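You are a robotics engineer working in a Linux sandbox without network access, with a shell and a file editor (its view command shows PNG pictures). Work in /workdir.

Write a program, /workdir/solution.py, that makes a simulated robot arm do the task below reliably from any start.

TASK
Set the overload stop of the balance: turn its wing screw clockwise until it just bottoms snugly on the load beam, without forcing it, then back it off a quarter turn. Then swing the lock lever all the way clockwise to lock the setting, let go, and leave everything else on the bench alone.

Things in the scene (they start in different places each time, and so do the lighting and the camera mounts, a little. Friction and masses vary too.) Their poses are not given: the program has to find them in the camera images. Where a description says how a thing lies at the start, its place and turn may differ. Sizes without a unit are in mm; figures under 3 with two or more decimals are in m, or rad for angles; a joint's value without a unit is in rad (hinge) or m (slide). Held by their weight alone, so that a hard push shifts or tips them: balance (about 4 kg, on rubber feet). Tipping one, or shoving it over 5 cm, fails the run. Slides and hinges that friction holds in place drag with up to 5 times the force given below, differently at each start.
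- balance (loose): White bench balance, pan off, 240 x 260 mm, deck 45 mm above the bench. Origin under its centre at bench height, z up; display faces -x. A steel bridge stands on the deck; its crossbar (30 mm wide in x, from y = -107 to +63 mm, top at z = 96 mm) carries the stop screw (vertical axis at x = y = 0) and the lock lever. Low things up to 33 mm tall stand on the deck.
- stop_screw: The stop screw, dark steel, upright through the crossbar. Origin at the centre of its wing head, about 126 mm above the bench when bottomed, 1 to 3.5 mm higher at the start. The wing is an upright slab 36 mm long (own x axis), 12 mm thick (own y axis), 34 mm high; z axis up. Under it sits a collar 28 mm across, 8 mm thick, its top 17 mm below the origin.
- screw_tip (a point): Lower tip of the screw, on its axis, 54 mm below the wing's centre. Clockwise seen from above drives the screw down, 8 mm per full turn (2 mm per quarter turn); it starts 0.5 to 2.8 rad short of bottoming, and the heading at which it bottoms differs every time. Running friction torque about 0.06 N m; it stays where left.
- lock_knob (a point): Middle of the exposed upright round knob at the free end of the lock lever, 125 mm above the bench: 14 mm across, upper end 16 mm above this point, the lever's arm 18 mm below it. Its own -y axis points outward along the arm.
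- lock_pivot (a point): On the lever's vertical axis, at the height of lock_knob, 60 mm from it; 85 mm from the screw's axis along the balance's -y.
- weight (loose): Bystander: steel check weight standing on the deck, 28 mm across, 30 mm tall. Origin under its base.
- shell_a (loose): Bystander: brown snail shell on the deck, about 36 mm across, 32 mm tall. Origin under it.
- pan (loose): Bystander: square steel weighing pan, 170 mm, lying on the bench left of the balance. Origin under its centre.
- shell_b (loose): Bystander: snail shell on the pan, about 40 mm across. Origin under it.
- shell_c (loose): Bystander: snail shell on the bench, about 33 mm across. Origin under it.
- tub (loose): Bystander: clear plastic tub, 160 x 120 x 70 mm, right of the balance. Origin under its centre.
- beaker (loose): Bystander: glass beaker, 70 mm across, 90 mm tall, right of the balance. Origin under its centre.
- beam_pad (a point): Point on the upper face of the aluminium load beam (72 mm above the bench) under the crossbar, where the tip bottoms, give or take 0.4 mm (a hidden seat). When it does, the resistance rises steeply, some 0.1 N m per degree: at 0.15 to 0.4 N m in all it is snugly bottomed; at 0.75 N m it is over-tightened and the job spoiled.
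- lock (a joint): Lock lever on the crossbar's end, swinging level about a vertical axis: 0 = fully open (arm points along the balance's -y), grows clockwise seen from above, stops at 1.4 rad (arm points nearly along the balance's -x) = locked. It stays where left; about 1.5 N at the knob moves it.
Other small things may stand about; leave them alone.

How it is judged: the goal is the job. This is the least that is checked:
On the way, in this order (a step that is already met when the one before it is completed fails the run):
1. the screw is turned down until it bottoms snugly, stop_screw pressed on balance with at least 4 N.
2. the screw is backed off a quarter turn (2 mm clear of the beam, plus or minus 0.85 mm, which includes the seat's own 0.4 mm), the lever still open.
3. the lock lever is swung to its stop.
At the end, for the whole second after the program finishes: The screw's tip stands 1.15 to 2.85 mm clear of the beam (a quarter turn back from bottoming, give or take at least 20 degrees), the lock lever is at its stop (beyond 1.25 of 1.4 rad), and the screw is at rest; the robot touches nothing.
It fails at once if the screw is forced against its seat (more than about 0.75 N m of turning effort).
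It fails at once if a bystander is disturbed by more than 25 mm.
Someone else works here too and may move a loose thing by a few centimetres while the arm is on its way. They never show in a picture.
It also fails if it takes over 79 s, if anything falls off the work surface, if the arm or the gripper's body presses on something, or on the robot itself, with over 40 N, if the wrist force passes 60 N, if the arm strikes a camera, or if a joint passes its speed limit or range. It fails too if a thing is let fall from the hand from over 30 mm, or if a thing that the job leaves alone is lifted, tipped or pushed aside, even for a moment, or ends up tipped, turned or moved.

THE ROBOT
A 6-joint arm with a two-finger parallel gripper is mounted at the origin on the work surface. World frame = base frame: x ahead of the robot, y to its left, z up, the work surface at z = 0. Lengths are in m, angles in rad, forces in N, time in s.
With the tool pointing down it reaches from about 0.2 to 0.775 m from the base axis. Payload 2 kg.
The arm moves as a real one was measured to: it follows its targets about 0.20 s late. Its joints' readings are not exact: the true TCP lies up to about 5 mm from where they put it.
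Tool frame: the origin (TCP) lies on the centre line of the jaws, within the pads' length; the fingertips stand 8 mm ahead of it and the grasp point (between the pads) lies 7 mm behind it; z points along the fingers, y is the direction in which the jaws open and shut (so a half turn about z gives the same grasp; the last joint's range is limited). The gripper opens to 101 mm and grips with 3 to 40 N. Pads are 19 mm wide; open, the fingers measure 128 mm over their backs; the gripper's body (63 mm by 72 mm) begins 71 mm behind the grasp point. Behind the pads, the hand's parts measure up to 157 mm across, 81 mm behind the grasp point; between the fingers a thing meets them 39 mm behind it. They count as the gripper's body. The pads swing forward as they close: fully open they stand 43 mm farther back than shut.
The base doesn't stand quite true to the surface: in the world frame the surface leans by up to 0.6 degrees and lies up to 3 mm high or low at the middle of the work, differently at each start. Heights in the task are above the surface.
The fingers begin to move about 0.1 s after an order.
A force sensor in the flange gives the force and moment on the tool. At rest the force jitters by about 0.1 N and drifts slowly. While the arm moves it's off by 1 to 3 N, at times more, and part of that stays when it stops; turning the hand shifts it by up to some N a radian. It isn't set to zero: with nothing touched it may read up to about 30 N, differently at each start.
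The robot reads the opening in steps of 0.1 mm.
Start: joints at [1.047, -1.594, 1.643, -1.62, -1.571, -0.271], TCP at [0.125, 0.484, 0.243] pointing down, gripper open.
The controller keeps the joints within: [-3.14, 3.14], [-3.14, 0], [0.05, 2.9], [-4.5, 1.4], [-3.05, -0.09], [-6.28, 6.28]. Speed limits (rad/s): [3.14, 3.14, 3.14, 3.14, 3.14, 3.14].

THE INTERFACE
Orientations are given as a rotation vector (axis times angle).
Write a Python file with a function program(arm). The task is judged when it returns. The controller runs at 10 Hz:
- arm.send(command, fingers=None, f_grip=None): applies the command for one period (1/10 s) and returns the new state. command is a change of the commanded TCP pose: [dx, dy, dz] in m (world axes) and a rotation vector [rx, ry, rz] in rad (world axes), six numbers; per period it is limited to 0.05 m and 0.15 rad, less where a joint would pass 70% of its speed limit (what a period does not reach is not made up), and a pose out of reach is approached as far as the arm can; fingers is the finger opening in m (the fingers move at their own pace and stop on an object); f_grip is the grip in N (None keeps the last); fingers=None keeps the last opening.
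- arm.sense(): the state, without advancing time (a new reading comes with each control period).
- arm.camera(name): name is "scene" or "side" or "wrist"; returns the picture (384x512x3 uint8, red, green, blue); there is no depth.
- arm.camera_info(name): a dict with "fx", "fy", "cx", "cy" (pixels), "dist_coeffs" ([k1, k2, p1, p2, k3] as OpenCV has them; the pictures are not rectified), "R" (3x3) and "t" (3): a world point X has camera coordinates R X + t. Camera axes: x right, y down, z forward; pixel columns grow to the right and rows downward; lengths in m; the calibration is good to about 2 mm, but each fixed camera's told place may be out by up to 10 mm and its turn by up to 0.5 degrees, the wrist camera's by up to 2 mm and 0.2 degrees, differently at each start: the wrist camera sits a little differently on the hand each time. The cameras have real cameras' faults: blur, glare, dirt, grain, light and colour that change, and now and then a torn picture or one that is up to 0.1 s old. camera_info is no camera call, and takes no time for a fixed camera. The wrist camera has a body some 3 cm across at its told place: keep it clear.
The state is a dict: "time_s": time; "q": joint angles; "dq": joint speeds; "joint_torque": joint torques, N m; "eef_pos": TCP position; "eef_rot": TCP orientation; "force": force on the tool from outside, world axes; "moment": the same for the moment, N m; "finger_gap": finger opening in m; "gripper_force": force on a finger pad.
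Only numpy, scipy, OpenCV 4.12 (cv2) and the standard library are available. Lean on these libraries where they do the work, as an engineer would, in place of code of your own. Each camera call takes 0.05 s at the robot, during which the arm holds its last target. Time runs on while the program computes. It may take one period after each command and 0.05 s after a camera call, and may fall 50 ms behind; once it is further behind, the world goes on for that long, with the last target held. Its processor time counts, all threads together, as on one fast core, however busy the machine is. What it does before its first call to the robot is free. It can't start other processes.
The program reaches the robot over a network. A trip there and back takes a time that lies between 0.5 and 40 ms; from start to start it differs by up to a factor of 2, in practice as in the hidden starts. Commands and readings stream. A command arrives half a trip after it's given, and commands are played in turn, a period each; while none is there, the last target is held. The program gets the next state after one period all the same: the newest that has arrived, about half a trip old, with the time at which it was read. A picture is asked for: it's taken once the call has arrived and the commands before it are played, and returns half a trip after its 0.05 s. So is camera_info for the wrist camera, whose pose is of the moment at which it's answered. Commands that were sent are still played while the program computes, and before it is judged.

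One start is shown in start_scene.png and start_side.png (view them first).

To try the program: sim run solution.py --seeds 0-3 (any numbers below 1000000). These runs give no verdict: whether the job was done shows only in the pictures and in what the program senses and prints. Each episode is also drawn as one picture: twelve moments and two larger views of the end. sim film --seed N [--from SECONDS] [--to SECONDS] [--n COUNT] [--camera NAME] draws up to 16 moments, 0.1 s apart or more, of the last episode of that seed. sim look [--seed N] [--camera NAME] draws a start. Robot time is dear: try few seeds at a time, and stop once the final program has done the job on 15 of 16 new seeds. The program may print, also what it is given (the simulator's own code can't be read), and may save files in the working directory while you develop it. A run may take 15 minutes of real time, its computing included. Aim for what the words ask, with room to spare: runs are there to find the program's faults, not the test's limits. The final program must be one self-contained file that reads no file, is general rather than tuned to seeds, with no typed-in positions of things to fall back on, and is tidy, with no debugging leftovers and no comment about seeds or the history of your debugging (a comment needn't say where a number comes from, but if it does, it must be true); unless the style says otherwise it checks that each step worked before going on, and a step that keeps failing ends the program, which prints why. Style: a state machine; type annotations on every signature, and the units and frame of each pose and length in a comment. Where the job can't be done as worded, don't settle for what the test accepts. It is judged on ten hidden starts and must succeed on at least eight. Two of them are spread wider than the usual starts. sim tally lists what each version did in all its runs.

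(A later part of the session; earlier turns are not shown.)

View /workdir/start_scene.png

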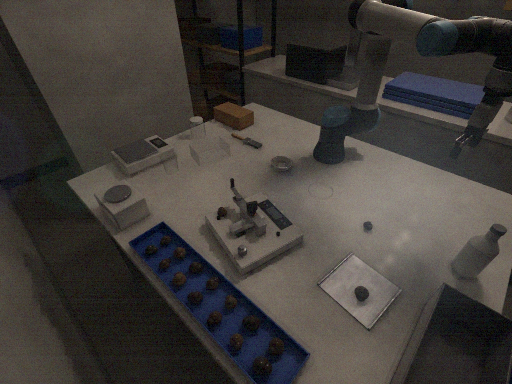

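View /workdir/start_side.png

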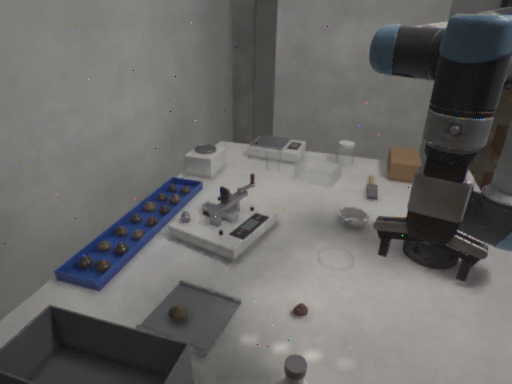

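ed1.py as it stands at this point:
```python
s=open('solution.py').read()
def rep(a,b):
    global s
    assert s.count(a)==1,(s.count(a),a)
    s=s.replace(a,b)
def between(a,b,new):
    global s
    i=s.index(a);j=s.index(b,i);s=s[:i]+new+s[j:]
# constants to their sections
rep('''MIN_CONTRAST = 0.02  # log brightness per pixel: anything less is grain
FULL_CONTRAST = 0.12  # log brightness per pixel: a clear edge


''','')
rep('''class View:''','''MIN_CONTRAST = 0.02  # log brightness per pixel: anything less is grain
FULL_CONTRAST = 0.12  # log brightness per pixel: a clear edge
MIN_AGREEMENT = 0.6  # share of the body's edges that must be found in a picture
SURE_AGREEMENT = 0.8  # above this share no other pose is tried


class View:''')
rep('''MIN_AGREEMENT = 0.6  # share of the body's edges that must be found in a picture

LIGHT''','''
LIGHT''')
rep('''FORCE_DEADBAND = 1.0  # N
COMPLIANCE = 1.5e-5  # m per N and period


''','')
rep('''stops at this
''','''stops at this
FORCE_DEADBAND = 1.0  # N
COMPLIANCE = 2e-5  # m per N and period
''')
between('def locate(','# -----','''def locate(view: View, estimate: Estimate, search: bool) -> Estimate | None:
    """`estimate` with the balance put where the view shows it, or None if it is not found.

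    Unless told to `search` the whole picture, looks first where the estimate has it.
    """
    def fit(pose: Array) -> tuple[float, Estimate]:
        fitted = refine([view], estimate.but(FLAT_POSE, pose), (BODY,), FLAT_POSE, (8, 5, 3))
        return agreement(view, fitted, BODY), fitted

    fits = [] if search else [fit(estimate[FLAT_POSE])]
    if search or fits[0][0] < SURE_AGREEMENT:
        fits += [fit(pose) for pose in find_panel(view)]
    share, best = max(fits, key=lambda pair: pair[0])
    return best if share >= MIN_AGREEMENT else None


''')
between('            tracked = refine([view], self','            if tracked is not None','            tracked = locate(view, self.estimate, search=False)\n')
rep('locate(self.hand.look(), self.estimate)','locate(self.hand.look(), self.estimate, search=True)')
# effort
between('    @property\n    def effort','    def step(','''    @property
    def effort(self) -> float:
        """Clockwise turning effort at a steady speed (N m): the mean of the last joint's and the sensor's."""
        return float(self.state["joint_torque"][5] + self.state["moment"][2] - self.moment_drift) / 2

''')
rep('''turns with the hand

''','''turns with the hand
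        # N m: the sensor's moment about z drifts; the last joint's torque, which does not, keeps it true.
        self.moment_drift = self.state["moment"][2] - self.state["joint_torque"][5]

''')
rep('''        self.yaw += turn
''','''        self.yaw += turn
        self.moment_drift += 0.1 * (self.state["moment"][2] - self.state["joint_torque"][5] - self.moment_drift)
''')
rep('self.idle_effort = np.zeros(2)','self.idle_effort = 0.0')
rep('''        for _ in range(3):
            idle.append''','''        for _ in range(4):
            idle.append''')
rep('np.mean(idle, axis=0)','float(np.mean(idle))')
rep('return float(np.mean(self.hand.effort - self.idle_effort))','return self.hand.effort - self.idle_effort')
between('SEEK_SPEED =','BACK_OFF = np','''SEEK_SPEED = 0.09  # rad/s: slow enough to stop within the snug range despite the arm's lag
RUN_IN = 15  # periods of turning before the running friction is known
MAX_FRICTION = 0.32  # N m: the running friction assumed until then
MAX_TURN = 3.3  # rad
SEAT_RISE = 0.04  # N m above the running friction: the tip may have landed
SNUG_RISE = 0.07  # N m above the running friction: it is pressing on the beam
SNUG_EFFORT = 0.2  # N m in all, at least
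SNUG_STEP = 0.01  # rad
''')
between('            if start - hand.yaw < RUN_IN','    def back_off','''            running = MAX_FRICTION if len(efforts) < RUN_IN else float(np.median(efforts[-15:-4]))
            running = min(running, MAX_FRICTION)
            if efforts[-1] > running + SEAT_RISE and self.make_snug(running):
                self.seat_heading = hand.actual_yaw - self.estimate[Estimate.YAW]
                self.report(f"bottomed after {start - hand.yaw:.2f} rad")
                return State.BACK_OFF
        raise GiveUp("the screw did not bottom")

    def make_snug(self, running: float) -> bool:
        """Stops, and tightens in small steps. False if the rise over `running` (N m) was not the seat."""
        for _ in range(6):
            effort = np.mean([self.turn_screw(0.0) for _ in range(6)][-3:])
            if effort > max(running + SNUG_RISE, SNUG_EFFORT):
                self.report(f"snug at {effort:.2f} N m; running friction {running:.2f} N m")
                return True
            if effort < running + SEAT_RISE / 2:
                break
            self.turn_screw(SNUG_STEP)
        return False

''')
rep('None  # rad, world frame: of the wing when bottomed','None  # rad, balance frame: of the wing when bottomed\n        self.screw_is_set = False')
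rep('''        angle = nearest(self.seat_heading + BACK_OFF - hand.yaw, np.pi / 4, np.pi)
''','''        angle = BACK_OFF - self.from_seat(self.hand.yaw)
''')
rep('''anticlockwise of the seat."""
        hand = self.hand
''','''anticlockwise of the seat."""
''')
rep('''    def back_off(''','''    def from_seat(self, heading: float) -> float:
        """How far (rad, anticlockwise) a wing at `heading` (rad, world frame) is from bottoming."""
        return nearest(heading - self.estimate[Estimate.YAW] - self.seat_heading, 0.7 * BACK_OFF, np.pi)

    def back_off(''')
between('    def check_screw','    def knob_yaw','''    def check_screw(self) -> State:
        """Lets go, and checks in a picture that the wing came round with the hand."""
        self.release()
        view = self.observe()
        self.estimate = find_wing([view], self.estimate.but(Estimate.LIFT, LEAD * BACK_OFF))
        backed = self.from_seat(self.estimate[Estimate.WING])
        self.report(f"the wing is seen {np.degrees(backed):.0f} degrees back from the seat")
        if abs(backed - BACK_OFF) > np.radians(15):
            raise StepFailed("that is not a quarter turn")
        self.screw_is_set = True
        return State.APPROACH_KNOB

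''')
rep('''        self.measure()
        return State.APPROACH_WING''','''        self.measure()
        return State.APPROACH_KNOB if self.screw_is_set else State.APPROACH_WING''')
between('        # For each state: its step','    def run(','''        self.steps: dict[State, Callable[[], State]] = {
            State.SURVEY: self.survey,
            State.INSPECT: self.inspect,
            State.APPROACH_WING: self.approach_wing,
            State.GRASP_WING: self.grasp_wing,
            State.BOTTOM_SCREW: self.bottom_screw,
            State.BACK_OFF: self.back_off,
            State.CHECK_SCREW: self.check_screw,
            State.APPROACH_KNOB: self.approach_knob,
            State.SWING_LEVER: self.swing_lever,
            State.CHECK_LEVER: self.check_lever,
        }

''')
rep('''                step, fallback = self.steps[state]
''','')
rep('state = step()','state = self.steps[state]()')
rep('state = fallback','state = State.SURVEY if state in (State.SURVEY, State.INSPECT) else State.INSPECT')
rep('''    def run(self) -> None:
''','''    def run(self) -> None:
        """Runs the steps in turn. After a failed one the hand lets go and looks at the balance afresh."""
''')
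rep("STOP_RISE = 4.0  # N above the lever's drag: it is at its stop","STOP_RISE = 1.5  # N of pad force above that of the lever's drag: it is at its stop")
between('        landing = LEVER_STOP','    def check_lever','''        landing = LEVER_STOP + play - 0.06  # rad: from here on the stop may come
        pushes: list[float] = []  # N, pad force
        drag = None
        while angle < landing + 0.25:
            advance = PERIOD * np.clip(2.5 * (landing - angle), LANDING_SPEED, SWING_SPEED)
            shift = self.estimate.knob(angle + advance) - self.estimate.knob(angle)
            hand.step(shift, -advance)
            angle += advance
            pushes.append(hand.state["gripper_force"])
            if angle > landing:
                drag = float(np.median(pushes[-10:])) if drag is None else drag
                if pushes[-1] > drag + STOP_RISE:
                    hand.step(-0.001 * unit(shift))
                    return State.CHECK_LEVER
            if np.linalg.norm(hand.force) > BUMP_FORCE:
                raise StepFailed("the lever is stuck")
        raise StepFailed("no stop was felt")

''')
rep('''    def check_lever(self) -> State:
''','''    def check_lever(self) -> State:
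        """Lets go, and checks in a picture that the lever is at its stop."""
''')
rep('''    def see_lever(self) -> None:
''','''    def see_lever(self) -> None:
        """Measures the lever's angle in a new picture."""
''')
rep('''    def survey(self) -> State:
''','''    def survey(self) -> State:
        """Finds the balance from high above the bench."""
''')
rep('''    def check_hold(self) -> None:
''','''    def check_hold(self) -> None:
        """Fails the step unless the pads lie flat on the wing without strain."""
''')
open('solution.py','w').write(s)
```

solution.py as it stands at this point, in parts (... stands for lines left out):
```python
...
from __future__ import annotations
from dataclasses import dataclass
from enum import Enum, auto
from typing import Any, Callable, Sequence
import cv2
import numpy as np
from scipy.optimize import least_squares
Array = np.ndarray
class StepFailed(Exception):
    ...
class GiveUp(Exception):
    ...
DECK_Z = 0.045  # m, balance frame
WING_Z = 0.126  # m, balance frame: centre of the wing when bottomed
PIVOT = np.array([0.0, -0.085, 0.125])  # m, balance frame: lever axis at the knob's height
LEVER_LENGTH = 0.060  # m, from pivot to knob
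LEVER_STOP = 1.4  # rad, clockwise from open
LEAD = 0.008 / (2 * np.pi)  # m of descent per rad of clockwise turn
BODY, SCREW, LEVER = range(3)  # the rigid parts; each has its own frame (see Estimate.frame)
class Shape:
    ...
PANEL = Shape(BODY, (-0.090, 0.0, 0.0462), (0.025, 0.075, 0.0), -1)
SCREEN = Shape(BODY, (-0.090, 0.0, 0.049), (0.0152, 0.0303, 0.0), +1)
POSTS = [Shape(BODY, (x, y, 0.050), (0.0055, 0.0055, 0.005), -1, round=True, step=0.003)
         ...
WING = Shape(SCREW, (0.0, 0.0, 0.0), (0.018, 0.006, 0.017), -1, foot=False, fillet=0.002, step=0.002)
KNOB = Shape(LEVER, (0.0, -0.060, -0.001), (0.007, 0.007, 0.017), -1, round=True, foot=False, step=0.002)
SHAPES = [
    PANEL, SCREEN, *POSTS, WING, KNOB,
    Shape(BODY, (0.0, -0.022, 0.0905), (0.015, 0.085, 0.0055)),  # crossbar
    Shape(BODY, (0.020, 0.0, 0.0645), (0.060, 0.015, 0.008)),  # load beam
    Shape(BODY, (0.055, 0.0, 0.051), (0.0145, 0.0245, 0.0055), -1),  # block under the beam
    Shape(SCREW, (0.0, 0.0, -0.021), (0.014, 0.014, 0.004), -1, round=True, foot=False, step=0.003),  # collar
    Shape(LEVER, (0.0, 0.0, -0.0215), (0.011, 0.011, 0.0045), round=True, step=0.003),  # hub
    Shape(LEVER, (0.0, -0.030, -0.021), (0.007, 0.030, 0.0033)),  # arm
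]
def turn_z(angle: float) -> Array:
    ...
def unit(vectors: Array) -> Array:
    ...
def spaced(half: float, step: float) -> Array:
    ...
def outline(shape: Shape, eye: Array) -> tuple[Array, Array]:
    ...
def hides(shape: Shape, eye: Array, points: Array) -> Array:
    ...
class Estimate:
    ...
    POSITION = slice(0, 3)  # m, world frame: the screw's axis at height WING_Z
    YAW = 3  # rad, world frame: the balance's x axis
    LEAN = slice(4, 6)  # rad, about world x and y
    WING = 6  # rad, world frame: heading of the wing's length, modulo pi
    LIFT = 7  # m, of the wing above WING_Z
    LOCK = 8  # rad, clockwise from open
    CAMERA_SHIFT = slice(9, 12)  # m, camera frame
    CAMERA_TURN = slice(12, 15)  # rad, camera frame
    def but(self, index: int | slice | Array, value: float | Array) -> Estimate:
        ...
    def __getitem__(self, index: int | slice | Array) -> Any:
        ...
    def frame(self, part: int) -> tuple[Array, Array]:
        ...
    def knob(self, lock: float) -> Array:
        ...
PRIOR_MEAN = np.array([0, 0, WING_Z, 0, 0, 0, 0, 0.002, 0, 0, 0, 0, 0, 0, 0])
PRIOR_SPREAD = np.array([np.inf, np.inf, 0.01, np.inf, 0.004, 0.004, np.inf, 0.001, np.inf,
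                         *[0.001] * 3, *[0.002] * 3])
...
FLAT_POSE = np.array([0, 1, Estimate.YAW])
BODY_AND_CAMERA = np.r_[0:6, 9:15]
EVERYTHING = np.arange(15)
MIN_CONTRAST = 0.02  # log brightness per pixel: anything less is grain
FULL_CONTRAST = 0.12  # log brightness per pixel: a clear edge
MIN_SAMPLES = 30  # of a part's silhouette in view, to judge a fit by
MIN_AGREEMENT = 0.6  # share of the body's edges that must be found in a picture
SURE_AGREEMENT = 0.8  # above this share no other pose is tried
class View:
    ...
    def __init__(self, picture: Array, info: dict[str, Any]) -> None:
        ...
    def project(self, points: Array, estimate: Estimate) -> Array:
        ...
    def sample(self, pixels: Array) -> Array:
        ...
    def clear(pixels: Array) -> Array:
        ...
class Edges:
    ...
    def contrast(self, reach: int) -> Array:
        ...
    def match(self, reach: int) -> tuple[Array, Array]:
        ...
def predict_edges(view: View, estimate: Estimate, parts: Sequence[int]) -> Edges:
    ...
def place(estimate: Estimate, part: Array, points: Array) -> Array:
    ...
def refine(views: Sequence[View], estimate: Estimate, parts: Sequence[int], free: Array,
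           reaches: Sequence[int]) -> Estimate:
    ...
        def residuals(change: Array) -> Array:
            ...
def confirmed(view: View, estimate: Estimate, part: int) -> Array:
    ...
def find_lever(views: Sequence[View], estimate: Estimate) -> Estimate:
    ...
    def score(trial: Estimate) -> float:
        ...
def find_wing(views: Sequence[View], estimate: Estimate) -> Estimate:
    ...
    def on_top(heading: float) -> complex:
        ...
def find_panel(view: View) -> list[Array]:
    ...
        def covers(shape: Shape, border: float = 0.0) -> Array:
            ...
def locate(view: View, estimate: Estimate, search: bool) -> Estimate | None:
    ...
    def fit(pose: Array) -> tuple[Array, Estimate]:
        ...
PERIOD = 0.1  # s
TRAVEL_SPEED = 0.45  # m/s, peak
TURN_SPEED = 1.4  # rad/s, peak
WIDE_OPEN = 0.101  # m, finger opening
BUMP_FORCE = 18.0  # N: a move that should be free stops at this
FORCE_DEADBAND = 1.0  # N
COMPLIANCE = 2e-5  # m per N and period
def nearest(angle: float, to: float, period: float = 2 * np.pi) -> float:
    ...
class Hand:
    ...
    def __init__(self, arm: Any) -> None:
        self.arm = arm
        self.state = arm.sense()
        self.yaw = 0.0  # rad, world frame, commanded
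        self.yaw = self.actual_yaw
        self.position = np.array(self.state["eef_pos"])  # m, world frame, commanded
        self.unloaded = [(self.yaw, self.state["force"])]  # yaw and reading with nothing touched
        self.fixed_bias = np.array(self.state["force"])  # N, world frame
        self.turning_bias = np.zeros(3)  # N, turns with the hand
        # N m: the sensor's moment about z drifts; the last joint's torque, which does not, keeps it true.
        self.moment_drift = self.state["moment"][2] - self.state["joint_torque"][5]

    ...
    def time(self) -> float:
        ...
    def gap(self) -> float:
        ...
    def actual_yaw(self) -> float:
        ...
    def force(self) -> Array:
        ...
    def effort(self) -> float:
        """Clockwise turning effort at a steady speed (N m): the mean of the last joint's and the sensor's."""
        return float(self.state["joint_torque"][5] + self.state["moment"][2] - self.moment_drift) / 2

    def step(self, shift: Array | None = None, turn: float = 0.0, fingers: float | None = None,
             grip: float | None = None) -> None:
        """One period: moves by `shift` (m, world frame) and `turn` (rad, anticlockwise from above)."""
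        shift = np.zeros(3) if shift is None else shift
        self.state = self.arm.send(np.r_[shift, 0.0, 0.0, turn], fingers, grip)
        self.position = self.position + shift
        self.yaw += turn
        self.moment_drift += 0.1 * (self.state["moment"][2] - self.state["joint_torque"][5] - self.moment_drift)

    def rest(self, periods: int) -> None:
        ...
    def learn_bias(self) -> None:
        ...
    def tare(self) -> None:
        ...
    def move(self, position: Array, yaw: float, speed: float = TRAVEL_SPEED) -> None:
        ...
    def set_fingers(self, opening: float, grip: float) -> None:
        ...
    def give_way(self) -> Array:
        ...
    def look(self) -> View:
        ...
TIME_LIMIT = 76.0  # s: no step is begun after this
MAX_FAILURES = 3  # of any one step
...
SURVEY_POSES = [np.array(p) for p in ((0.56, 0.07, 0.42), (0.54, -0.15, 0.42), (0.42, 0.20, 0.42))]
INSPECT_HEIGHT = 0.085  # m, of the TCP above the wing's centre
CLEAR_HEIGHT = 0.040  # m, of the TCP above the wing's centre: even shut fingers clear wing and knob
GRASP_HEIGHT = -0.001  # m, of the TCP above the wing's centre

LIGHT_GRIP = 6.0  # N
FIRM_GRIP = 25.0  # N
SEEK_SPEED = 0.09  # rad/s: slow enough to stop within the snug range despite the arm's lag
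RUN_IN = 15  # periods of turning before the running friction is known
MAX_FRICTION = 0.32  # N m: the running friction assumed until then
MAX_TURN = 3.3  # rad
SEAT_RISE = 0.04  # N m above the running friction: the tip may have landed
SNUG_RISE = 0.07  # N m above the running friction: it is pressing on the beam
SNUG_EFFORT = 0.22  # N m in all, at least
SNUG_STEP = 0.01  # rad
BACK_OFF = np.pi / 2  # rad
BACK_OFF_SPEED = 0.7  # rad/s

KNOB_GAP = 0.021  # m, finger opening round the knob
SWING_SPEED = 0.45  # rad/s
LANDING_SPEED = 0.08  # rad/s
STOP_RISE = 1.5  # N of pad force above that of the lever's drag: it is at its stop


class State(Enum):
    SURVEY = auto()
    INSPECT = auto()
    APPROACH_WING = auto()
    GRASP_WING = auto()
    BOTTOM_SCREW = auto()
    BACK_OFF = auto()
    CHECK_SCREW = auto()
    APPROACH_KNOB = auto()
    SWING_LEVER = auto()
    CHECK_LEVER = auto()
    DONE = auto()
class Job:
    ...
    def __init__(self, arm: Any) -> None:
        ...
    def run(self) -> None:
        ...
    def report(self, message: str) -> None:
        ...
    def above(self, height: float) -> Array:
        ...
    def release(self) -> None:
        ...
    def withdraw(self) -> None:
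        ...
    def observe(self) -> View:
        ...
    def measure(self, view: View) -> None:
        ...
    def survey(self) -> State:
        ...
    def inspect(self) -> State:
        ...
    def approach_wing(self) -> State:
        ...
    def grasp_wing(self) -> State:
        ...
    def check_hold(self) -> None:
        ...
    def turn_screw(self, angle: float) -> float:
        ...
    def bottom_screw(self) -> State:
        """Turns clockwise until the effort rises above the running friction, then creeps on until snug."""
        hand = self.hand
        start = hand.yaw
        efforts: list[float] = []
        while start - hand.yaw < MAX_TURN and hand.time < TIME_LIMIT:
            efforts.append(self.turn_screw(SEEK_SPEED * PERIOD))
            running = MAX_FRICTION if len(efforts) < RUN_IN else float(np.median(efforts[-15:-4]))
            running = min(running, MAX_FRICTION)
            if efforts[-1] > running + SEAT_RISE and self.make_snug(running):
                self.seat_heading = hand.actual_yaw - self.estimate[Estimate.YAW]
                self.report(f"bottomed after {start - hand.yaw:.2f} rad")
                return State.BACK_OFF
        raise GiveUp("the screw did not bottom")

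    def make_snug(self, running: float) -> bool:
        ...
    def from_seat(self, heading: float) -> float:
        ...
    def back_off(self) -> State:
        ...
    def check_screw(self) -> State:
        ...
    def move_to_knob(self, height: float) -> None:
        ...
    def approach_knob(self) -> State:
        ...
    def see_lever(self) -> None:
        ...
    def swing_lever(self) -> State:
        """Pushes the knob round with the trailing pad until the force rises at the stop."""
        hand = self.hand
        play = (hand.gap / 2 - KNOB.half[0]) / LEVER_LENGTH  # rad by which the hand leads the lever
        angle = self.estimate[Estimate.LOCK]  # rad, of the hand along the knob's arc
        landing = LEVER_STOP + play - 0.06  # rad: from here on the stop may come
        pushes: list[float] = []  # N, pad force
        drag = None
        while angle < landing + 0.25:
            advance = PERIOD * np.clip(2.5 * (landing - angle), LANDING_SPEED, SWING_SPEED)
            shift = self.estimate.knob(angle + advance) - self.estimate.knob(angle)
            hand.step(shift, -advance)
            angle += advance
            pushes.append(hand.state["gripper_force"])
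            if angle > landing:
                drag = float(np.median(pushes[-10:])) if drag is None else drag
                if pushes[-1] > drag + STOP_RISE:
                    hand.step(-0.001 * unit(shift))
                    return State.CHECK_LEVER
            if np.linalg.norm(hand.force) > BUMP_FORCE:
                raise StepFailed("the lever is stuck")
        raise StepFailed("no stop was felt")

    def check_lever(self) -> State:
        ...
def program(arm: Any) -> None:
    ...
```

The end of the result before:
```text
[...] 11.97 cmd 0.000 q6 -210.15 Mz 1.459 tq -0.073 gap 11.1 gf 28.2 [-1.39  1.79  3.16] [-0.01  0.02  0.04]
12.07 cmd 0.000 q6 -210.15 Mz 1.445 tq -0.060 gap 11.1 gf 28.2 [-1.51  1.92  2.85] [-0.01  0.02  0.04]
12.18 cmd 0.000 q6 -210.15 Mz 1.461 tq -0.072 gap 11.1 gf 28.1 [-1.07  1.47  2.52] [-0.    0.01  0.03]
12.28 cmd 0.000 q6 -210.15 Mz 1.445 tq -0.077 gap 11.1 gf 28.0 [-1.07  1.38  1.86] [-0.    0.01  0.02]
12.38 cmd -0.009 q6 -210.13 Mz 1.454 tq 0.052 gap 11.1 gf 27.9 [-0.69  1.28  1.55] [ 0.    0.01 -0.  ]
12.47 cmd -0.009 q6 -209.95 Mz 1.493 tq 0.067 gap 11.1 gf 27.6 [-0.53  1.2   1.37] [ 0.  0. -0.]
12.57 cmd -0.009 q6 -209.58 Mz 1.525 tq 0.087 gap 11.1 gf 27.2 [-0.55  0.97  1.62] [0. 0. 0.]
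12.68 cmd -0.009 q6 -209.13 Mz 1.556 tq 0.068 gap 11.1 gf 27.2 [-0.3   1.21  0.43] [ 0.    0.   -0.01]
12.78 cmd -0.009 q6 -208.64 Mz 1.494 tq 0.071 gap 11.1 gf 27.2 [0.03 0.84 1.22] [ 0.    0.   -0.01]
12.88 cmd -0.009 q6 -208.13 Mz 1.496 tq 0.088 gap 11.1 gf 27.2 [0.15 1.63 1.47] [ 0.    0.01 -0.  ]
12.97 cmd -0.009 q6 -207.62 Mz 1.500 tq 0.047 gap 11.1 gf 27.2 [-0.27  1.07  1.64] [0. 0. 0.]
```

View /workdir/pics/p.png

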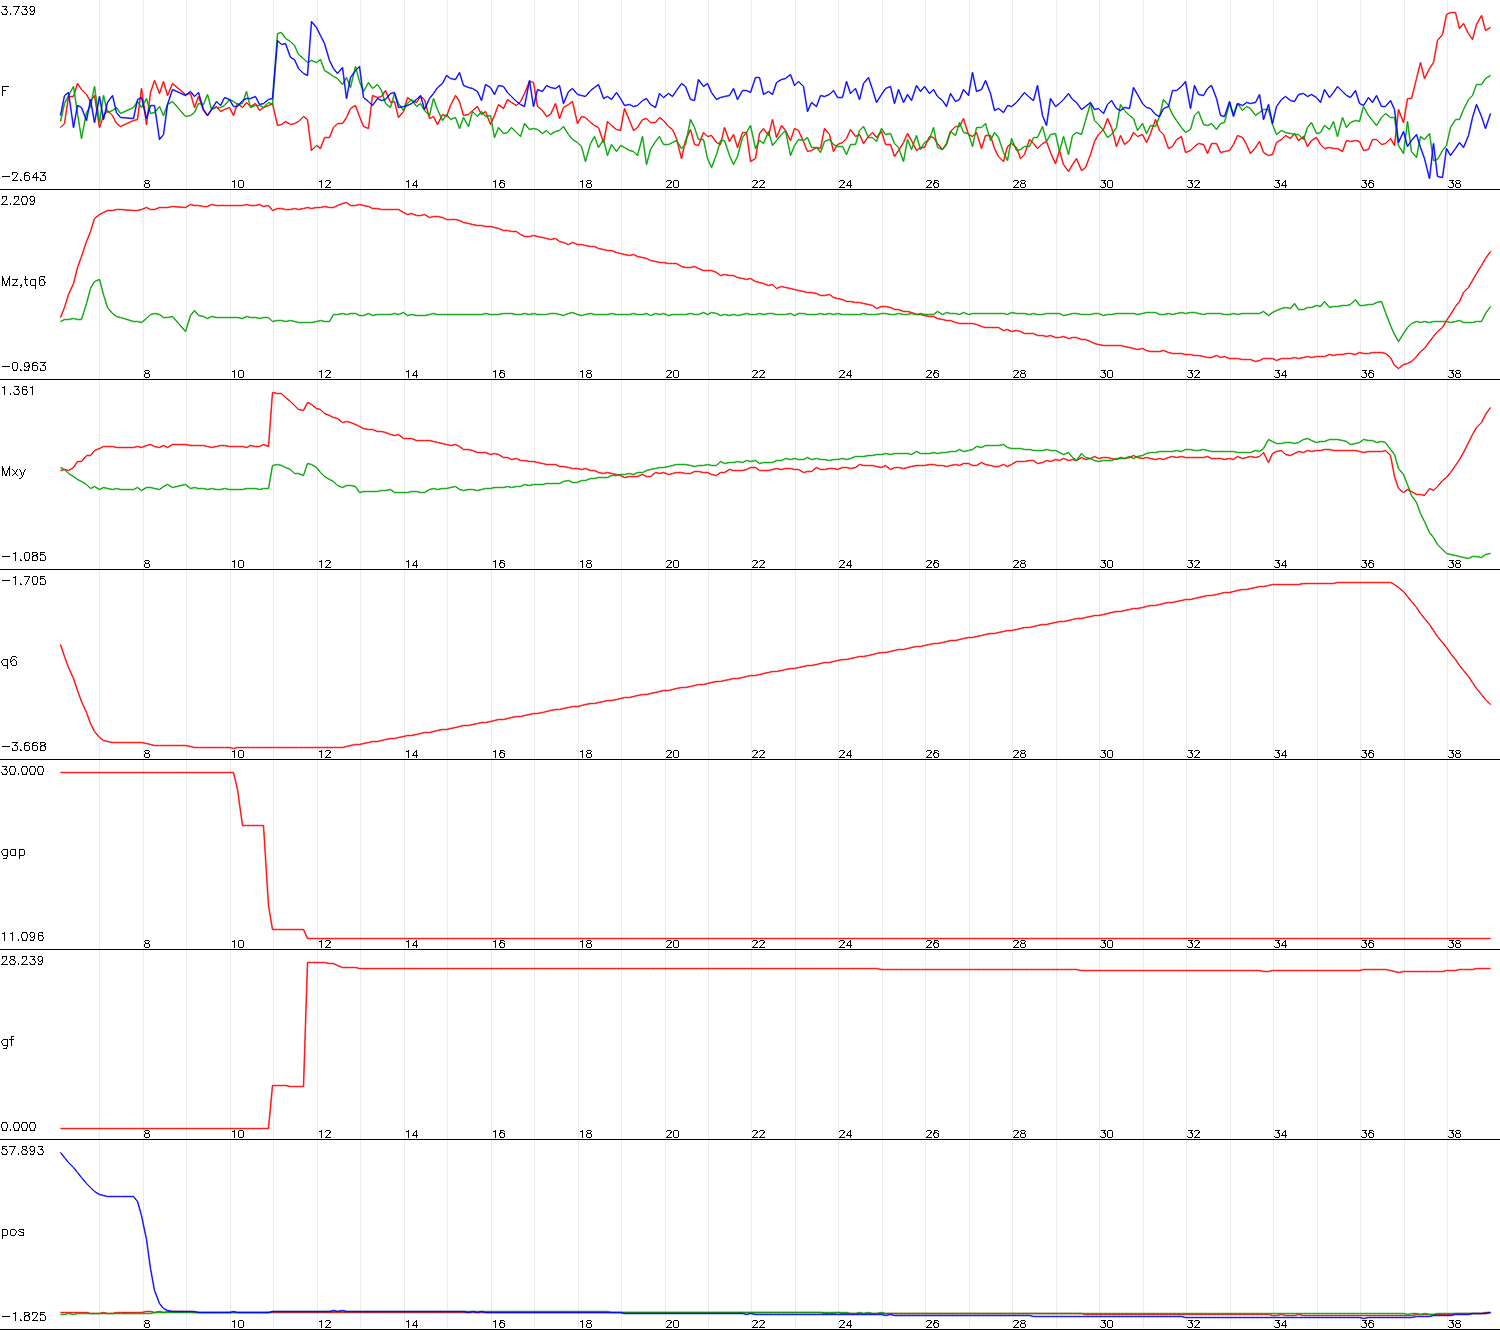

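```bash
cd /workdir; cat > ed4.py <<'E'
exec(open('ed1.py').read().split('# constants to')[0])
between('        # N m: the sensor\'s moment about z','\n    @property\n    def time','')
between('        self.moment_drift +=','\n    def rest','')
between('        """Clockwise turning effort at','    def step(','''        """Clockwise turning effort (N m), true at a steady speed.

        It is read from the last joint, because the flange sensor's moment shifts as the hand turns.
        """
        return float(self.state["joint_torque"][5])

''')
between('        while start - hand.yaw < MAX_TURN','        raise GiveUp("the screw did not','''        moving = 0  # periods since the hand last stood still
        while start - hand.yaw < MAX_TURN and hand.time < TIME_LIMIT:
            efforts.append(self.turn_screw(SEEK_SPEED * PERIOD))
            moving += 1
            running = MAX_FRICTION
            if len(efforts) >= RUN_IN:
                running = min(running, float(np.median(efforts[-RUN_IN:-4])))
            if moving > SPIN_UP and efforts[-1] > running + SEAT_RISE:
                if self.make_snug(running):
                    self.seat_heading = hand.actual_yaw - self.estimate[Estimate.YAW]
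                    self.report(f"bottomed after {start - hand.yaw:.2f} rad")
                    return State.BACK_OFF
                moving = 0
''')
rep('RUN_IN = 15 ','SPIN_UP = 3  # periods in which the hand\'s own inertia shows in the effort\nRUN_IN = 18 ')
rep('SEAT_RISE = 0.04 ','SEAT_RISE = 0.045 ')
rep('LANDING_SPEED = 0.08','LANDING_SPEED = 0.05')
rep('STOP_RISE = 1.5','STOP_RISE = 1.2')
rep('np.clip(2.5 * (landing - angle)','np.clip(3.0 * (landing - angle)')
open('solution.py','w').write(s)
E
python3 ed4.py
python3 - <<'E'
import pickle,numpy as np
for k in (1,2,3,5):
    L,P,e=pickle.load(open(f'/workdir/data/r_{k}.pkl','rb'));g=lambda n:np.array([s[n] for s in L])
    i=np.where((g('finger_gap')<.015)&(abs(g('cmd')[:,5]+.009)<1e-4))[0];tq=g('joint_torque')[i,5]
    print(np.round(tq[:7],3),tq[10:-5].std().round(4),(tq[10:-5].max()-np.median(tq)).round(3),np.round(tq[-4:],3))
E
sim run solution.py --seeds 200-203
```

```text
[-0.046  0.035  0.056  0.051  0.068  0.059  0.047] 0.0121 0.03 [0.053 0.067 0.087 0.102]
[-0.006  0.041  0.109  0.091  0.084  0.051  0.064] 0.0127 0.032 [0.055 0.056 0.092 0.124]
[0.088 0.157 0.081 0.06  0.061 0.034 0.056] 0.0125 0.039 [0.06  0.071 0.062 0.112]
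[0.052 0.067 0.087 0.068 0.071 0.088 0.047] 0.0125 0.043 [0.074 0.081 0.079 0.121]
seed 200: ran (42.86 s, 0.71 s of it while the program computed)
  peaks (forces smoothed over 0.04 s; joint_speed as a share of its limit): {'wrist_N': 9.81, 'joint_speed': 0.41}
  printed:
    [25.8 s] snug at 0.25 N m; running friction 0.07 N m
    [25.8 s] bottomed after 1.22 rad
    [29.7 s] the wing is seen 91 degrees back from the seat
    [40.0 s] the lever is seen at 1.39 rad
    [40.0 s] the stop is set and locked
seed 201: ran (50.58 s, 0.67 s of it while the program computed)
  peaks (forces smoothed over 0.04 s; joint_speed as a share of its limit): {'wrist_N': 11.98, 'joint_speed': 0.44}
  printed:
    [32.6 s] snug at 0.24 N m; running friction 0.08 N m
    [32.6 s] bottomed after 1.83 rad
    [36.5 s] the wing is seen 89 degrees back from the seat
    [47.8 s] the lever is seen at 1.40 rad
    [47.8 s] the stop is set and locked
seed 202: ran (40.98 s, 0.7 s of it while the program computed)
  peaks (forces smoothed over 0.04 s; joint_speed as a share of its limit): {'wrist_N': 9.93, 'joint_speed': 0.41}
  printed:
    [23.7 s] snug at 0.25 N m; running friction 0.06 N m
    [23.7 s] bottomed after 1.01 rad
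    [27.6 s] the wing is seen 89 degrees back from the seat
    [38.1 s] the lever is seen at 1.40 rad
    [38.1 s] the stop is set and locked
seed 203: ran (44.81 s, 0.72 s of it while the program computed)
  peaks (forces smoothed over 0.04 s; joint_speed as a share of its limit): {'wrist_N': 9.1, 'joint_speed': 0.43}
  printed:
    [26.8 s] snug at 0.23 N m; running friction 0.06 N m
    [26.8 s] bottomed after 1.24 rad
    [30.7 s] the wing is seen 89 degrees back from the seat
    [42.0 s] the lever is seen at 1.40 rad
    [42.0 s] the stop is set and locked
seed 200 drawn, picture: /workdir/pics/film_18_200.png
seed 201 drawn, picture: /workdir/pics/film_18_201.png
seed 202 drawn, picture: /workdir/pics/film_18_202.png
seed 203 drawn, picture: /workdir/pics/film_18_203.png
4 run
```

```bash
cd /workdir; sim run solution.py --seeds 204-209
```

```text
seed 204: ran (38.26 s, 0.71 s of it while the program computed)
  peaks (forces smoothed over 0.04 s; joint_speed as a share of its limit): {'wrist_N': 8.7, 'joint_speed': 0.43}
  printed:
    [21.6 s] snug at 0.22 N m; running friction 0.05 N m
    [21.6 s] bottomed after 0.87 rad
    [25.5 s] the wing is seen 90 degrees back from the seat
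    [35.5 s] the lever is seen at 1.39 rad
    [35.5 s] the stop is set and locked
seed 205: ran (43.22 s, 0.7 s of it while the program computed)
  peaks (forces smoothed over 0.04 s; joint_speed as a share of its limit): {'wrist_N': 6.66, 'joint_speed': 0.41}
  printed:
    [26.3 s] snug at 0.25 N m; running friction 0.06 N m
    [26.3 s] bottomed after 1.27 rad
    [30.2 s] the wing is seen 93 degrees back from the seat
    [40.4 s] the lever is seen at 1.39 rad
    [40.4 s] the stop is set and locked
seed 206: ran (45.03 s, 0.72 s of it while the program computed)
  peaks (forces smoothed over 0.04 s; joint_speed as a share of its limit): {'wrist_N': 10.07, 'joint_speed': 0.51}
  printed:
    [28.0 s] snug at 0.25 N m; running friction 0.07 N m
    [28.0 s] bottomed after 1.56 rad
    [31.9 s] the wing is seen 88 degrees back from the seat
    [42.2 s] the lever is seen at 1.40 rad
    [42.2 s] the stop is set and locked
seed 207: ran (41.43 s, 0.86 s of it while the program computed)
  peaks (forces smoothed over 0.04 s; joint_speed as a share of its limit): {'wrist_N': 7.67, 'joint_speed': 0.45}
  printed:
    [24.5 s] snug at 0.26 N m; running friction 0.06 N m
    [24.5 s] bottomed after 1.10 rad
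    [28.4 s] the wing is seen 92 degrees back from the seat
    [38.6 s] the lever is seen at 1.41 rad
    [38.6 s] the stop is set and locked
seed 208: ran (43.0 s, 0.68 s of it while the program computed)
  peaks (forces smoothed over 0.04 s; joint_speed as a share of its limit): {'wrist_N': 9.23, 'joint_speed': 0.43}
  printed:
    [25.7 s] snug at 0.26 N m; running friction 0.05 N m
    [25.7 s] bottomed after 1.16 rad
    [29.6 s] the wing is seen 91 degrees back from the seat
    [40.2 s] the lever is seen at 1.39 rad
    [40.2 s] the stop is set and locked
seed 209: ran (54.57 s, 0.84 s of it while the program computed)
  peaks (forces smoothed over 0.04 s; joint_speed as a share of its limit): {'wrist_N': 6.54, 'joint_speed': 0.42}
  printed:
    [37.8 s] snug at 0.23 N m; running friction 0.05 N m
    [37.8 s] bottomed after 2.18 rad
    [41.7 s] the wing is seen 89 degrees back from the seat
    [51.8 s] the lever is seen at 1.40 rad
    [51.8 s] the stop is set and locked
seed 204 drawn, picture: /workdir/pics/film_24_204.png
seed 205 drawn, picture: /workdir/pics/film_24_205.png
seed 206 drawn, picture: /workdir/pics/film_24_206.png
seed 207 drawn, picture: /workdir/pics/film_24_207.png
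seed 208 drawn, picture: /workdir/pics/film_24_208.png
seed 209 drawn, picture: /workdir/pics/film_24_209.png
6 run
```

```bash
cd /workdir; sim run solution.py --seeds 210-215; sim tally solution.py; python3 - <<'E'
import cv2,glob,numpy as np
ims=[]
for s in range(200,216):
    im=cv2.imread(glob.glob(f'pics/film_*_{s}.png')[0]);t=cv2.resize(im[675:,:600],(440,330));cv2.putText(t,str(s),(380,20),0,.7,(0,255,255),2);ims.append(t)
cv2.imwrite('pics/ends.png',np.vstack([np.hstack(ims[i:i+4]) for i in range(0,16,4)]))
E
awk 'length>115' solution.py; sed -n 1,125p solution.py
```

View /workdir/pics/ends.png

```text
seed 210: ran (57.93 s, 0.71 s of it while the program computed)
  peaks (forces smoothed over 0.04 s; joint_speed as a share of its limit): {'wrist_N': 9.96, 'joint_speed': 0.5}
  printed:
    [39.5 s] snug at 0.24 N m; running friction 0.06 N m
    [39.5 s] bottomed after 2.53 rad
    [43.4 s] the wing is seen 89 degrees back from the seat
    [55.1 s] the lever is seen at 1.41 rad
    [55.1 s] the stop is set and locked
seed 211: ran (40.98 s, 0.73 s of it while the program computed)
  peaks (forces smoothed over 0.04 s; joint_speed as a share of its limit): {'wrist_N': 12.57, 'joint_speed': 0.41}
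  printed:
    [24.2 s] snug at 0.22 N m; running friction 0.06 N m
    [24.2 s] bottomed after 1.14 rad
    [28.1 s] the wing is seen 91 degrees back from the seat
    [38.2 s] the lever is seen at 1.40 rad
    [38.2 s] the stop is set and locked
seed 212: ran (53.34 s, 0.88 s of it while the program computed)
  peaks (forces smoothed over 0.04 s; joint_speed as a share of its limit): {'wrist_N': 11.97, 'joint_speed': 0.5}
  printed:
    [35.1 s] snug at 0.26 N m; running friction 0.07 N m
    [35.1 s] bottomed after 2.12 rad
    [39.0 s] the wing is seen 92 degrees back from the seat
    [50.5 s] the lever is seen at 1.41 rad
    [50.5 s] the stop is set and locked
seed 213: ran (45.04 s, 0.72 s of it while the program computed)
  peaks (forces smoothed over 0.04 s; joint_speed as a share of its limit): {'wrist_N': 8.76, 'joint_speed': 0.44}
  printed:
    [28.4 s] snug at 0.26 N m; running friction 0.06 N m
    [28.4 s] bottomed after 1.47 rad
    [32.3 s] the wing is seen 88 degrees back from the seat
    [42.2 s] the lever is seen at 1.40 rad
    [42.2 s] the stop is set and locked
seed 214: ran (37.96 s, 0.68 s of it while the program computed)
  peaks (forces smoothed over 0.04 s; joint_speed as a share of its limit): {'wrist_N': 11.48, 'joint_speed': 0.39}
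  printed:
    [21.4 s] snug at 0.23 N m; running friction 0.07 N m
    [21.4 s] bottomed after 0.92 rad
    [25.3 s] the wing is seen 87 degrees back from the seat
    [35.1 s] the lever is seen at 1.41 rad
    [35.1 s] the stop is set and locked
seed 215: ran (54.56 s, 0.7 s of it while the program computed)
  peaks (forces smoothed over 0.04 s; joint_speed as a share of its limit): {'wrist_N': 8.35, 'joint_speed': 0.44}
  printed:
    [37.6 s] snug at 0.25 N m; running friction 0.05 N m
    [37.6 s] bottomed after 2.12 rad
    [41.5 s] the wing is seen 96 degrees back from the seat
    [51.7 s] the lever is seen at 1.40 rad
    [51.7 s] the stop is set and locked
seed 210 drawn, picture: /workdir/pics/film_30_210.png
seed 211 drawn, picture: /workdir/pics/film_30_211.png
seed 212 drawn, picture: /workdir/pics/film_30_212.png
seed 213 drawn, picture: /workdir/pics/film_30_213.png
seed 214 drawn, picture: /workdir/pics/film_30_214.png
seed 215 drawn, picture: /workdir/pics/film_30_215.png
6 run
version 1, e0.py: 1 runs, on seeds 1; peak wrist force 0 N, highest fall 0 mm, largest shift of a thing to be left alone 0 mm
version 2, e1.py: 3 runs, on seeds 1-3; peak wrist force 1 N, highest fall 0 mm, largest shift of a thing to be left alone 0 mm
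version 3, dev.py: 1 runs, on seeds 1; peak wrist force 12 N, highest fall 0 mm, largest shift of a thing to be left alone 0 mm
version 4, dev.py: 3 runs, on seeds 0,4-5; peak wrist force 12 N, highest fall 0 mm, largest shift of a thing to be left alone 0 mm
version 5, dev.py: 1 runs, on seeds 2; peak wrist force 14 N, highest fall 0 mm, largest shift of a thing to be left alone 0 mm
version 6, solution.py: 4 runs, on seeds 100-103; peak wrist force 15 N, highest fall 0 mm, largest shift of a thing to be left alone 0 mm
version 7, dev.py: 1 runs, on seeds 101; peak wrist force 11 N, highest fall 0 mm, largest shift of a thing to be left alone 0 mm
version 8, solution.py as it stands: 16 runs, on seeds 200-215; peak wrist force 13 N, highest fall 0 mm, largest shift of a thing to be left alone 0 mm
"""Sets the overload stop of a bench balance and locks it.

The wrist camera finds the balance by fitting a model of its edges to pictures. The hand then
takes the wing screw, follows it down until the turning effort rises, backs it off a quarter turn,
and pushes the lock lever round to its stop.

Units are m, rad, N and s. Poses are in the world (robot base) frame unless a comment says otherwise.
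The hand always points down, so its pose is a position and a yaw: the heading of the tool's x axis.
"""
from __future__ import annotations

from dataclasses import dataclass
from enum import Enum, auto
from typing import Any, Callable, Sequence

import cv2
import numpy as np
from scipy.optimize import least_squares

Array = np.ndarray


class StepFailed(Exception):
    """A step did not have its effect; it may be tried again."""


class GiveUp(Exception):
    """It is not safe or not possible to go on."""


# --------------------------------------------------------------------------- shape of the balance
# Balance frame: origin under its centre at bench height, z up, display towards -x. Lengths in m.

DECK_Z = 0.045  # m, balance frame
WING_Z = 0.126  # m, balance frame: centre of the wing when bottomed
PIVOT = np.array([0.0, -0.085, 0.125])  # m, balance frame: lever axis at the knob's height
LEVER_LENGTH = 0.060  # m, from pivot to knob
LEVER_STOP = 1.4  # rad, clockwise from open
LEAD = 0.008 / (2 * np.pi)  # m of descent per rad of clockwise turn

BODY, SCREW, LEVER = range(3)  # the rigid parts; each has its own frame (see Estimate.frame)


@dataclass(frozen=True)
class Shape:
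    """An upright box or cylinder. A box without height is a patch on a surface."""

    part: int
    centre: tuple[float, float, float]  # m, frame of the part
    half: tuple[float, float, float]  # m, half sizes along the axes of the part
    shade: int = 0  # -1 darker than its surroundings, +1 brighter, 0 either
    round: bool = False
    foot: bool = True  # whether its lower edge shows against what it stands on
    fillet: float = 0.0  # m, radius of a box's edges
    step: float = 0.005  # m, between outline samples


PANEL = Shape(BODY, (-0.090, 0.0, 0.0462), (0.025, 0.075, 0.0), -1)
SCREEN = Shape(BODY, (-0.090, 0.0, 0.049), (0.0152, 0.0303, 0.0), +1)
POSTS = [Shape(BODY, (x, y, 0.050), (0.0055, 0.0055, 0.005), -1, round=True, step=0.003)
         for x in (-0.045, 0.085) for y in (-0.085, 0.085)]
WING = Shape(SCREW, (0.0, 0.0, 0.0), (0.018, 0.006, 0.017), -1, foot=False, fillet=0.002, step=0.002)
KNOB = Shape(LEVER, (0.0, -0.060, -0.001), (0.007, 0.007, 0.017), -1, round=True, foot=False, step=0.002)
SHAPES = [
    PANEL, SCREEN, *POSTS, WING, KNOB,
    Shape(BODY, (0.0, -0.022, 0.0905), (0.015, 0.085, 0.0055)),  # crossbar
    Shape(BODY, (0.020, 0.0, 0.0645), (0.060, 0.015, 0.008)),  # load beam
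    Shape(BODY, (0.055, 0.0, 0.051), (0.0145, 0.0245, 0.0055), -1),  # block under the beam
    Shape(SCREW, (0.0, 0.0, -0.021), (0.014, 0.014, 0.004), -1, round=True, foot=False, step=0.003),  # collar
    Shape(LEVER, (0.0, 0.0, -0.0215), (0.011, 0.011, 0.0045), round=True, step=0.003),  # hub
    Shape(LEVER, (0.0, -0.030, -0.021), (0.007, 0.030, 0.0033)),  # arm
]


def turn_z(angle: float) -> Array:
    """Rotation matrix for `angle` rad anticlockwise about z."""
    c, s = np.cos(angle), np.sin(angle)
    return np.array([[c, -s, 0.0], [s, c, 0.0], [0.0, 0.0, 1.0]])


def unit(vectors: Array) -> Array:
    return vectors / np.maximum(np.linalg.norm(vectors, axis=-1, keepdims=True), 1e-12)


def spaced(half: float, step: float) -> Array:
    """Evenly spaced places within +-half, about `step` apart (m)."""
    count = max(1, round(2 * half / step))
    return ((np.arange(count) + 0.5) / count * 2 - 1) * half


def outline(shape: Shape, eye: Array) -> tuple[Array, Array]:
    """Points (m) and outward normals of a shape's silhouette seen from `eye` (m), all in its part's frame."""
    half, eye = np.array(shape.half), eye - shape.centre
    if shape.round:
        around = spaced(np.pi * half[0], shape.step) / half[0]
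        radial = np.c_[np.cos(around), np.sin(around), np.zeros_like(around)]
        rim = radial * half[0]
        rim[:, 2] = np.where(radial @ eye > half[0], -half[2], half[2])
        points, tangents = [rim], [np.cross([0.0, 0.0, 1.0], radial)]
        if np.hypot(*eye[:2]) > 5 * half[0]:
            heights = np.outer(spaced(half[2], shape.step), [0.0, 0.0, 1.0])
            for side in (-1, 1):
                points.append(heights + side * half[0] * unit(np.array([-eye[1], eye[0], 0.0])))
                tangents.append(np.tile([0.0, 0.0, 1.0], (len(heights), 1)))
    else:
        half = half - shape.fillet
        points, tangents = [], []
        for along, a, b in ((0, 1, 2), (1, 0, 2), (2, 0, 1)):
            for side_a, side_b in ((-1, -1), (-1, 1), (1, -1), (1, 1)):
                if half[along] > 0 and (side_a * eye[a] > half[a]) != (side_b * eye[b] > half[b]):
                    edge = np.outer(spaced(half[along], shape.step), np.eye(3)[along])
                    edge[:, a], edge[:, b] = side_a * half[a], side_b * half[b]
                    points.append(edge)
                    tangents.append(np.tile(np.eye(3)[along], (len(edge), 1)))
    rim = np.vstack(points)
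    normals = unit(np.cross(np.vstack(tangents), eye - rim))
    normals *= np.sign(np.sum(normals * rim, axis=1, keepdims=True))
    keep = shape.foot | (rim[:, 2] > -half[2])
    return (rim + shape.fillet * normals + shape.centre)[keep], normals[keep]


def hides(shape: Shape, eye: Array, points: Array) -> Array:
    """Which `points` (m) the shape's box covers from `eye` (m), both in the frame of its part."""
    half = np.array(shape.half) * ([0.9, 0.9, 1.0] if shape.round else 1.0)
    rays = eye - points + 1e-9
```

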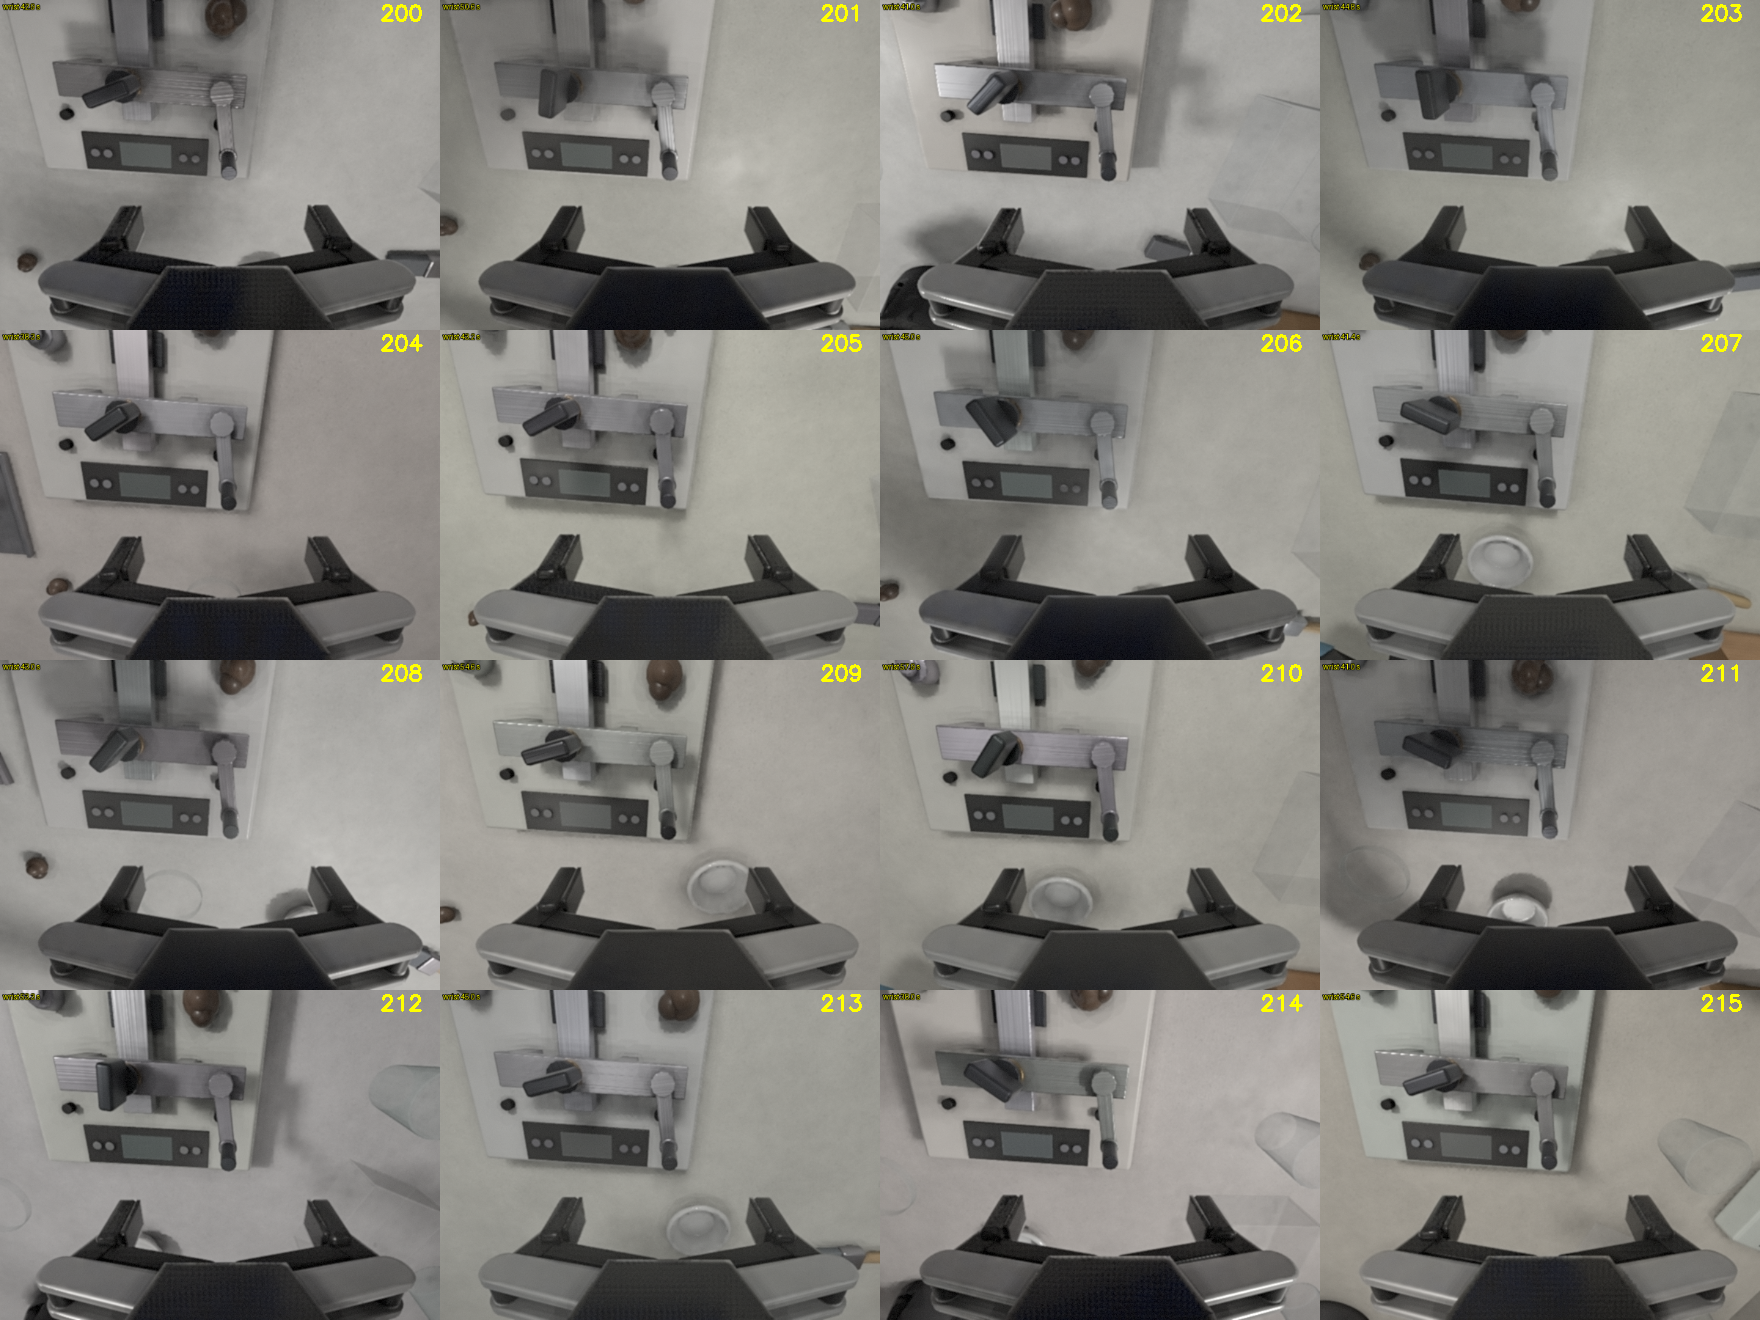

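```bash
cd /workdir; python3 - <<'E'
import ast,re
s=open('solution.py').read();t=ast.parse(s)
print('unannotated',[f.name for f in ast.walk(t) if isinstance(f,ast.FunctionDef) and (f.returns is None or any(a.annotation is None and a.arg!='self' for a in f.args.args))])
names=set(re.findall(r'^\s*(?:def |class )(\w+)',s,re.M))|set(re.findall(r'^\s*([A-Z_]+) =',s,re.M))
print('unused',[n for n in names if len(re.findall(r'\b'+n+r'\b',s))<2], 'leftovers',re.findall(r'seed|pickle|open\(|debug',s), len(s.splitlines()))
E
mkdir -p scratch; for f in *.py *.sh; do [ $f = solution.py ] || mv $f scratch/; done; mv data scratch/; rm -rf __pycache__; ls
```

```text
unannotated []
unused ['__getitem__', 'program'] leftovers [] 834
pics
scratch
solution.py
start_scene.png
start_side.png
```

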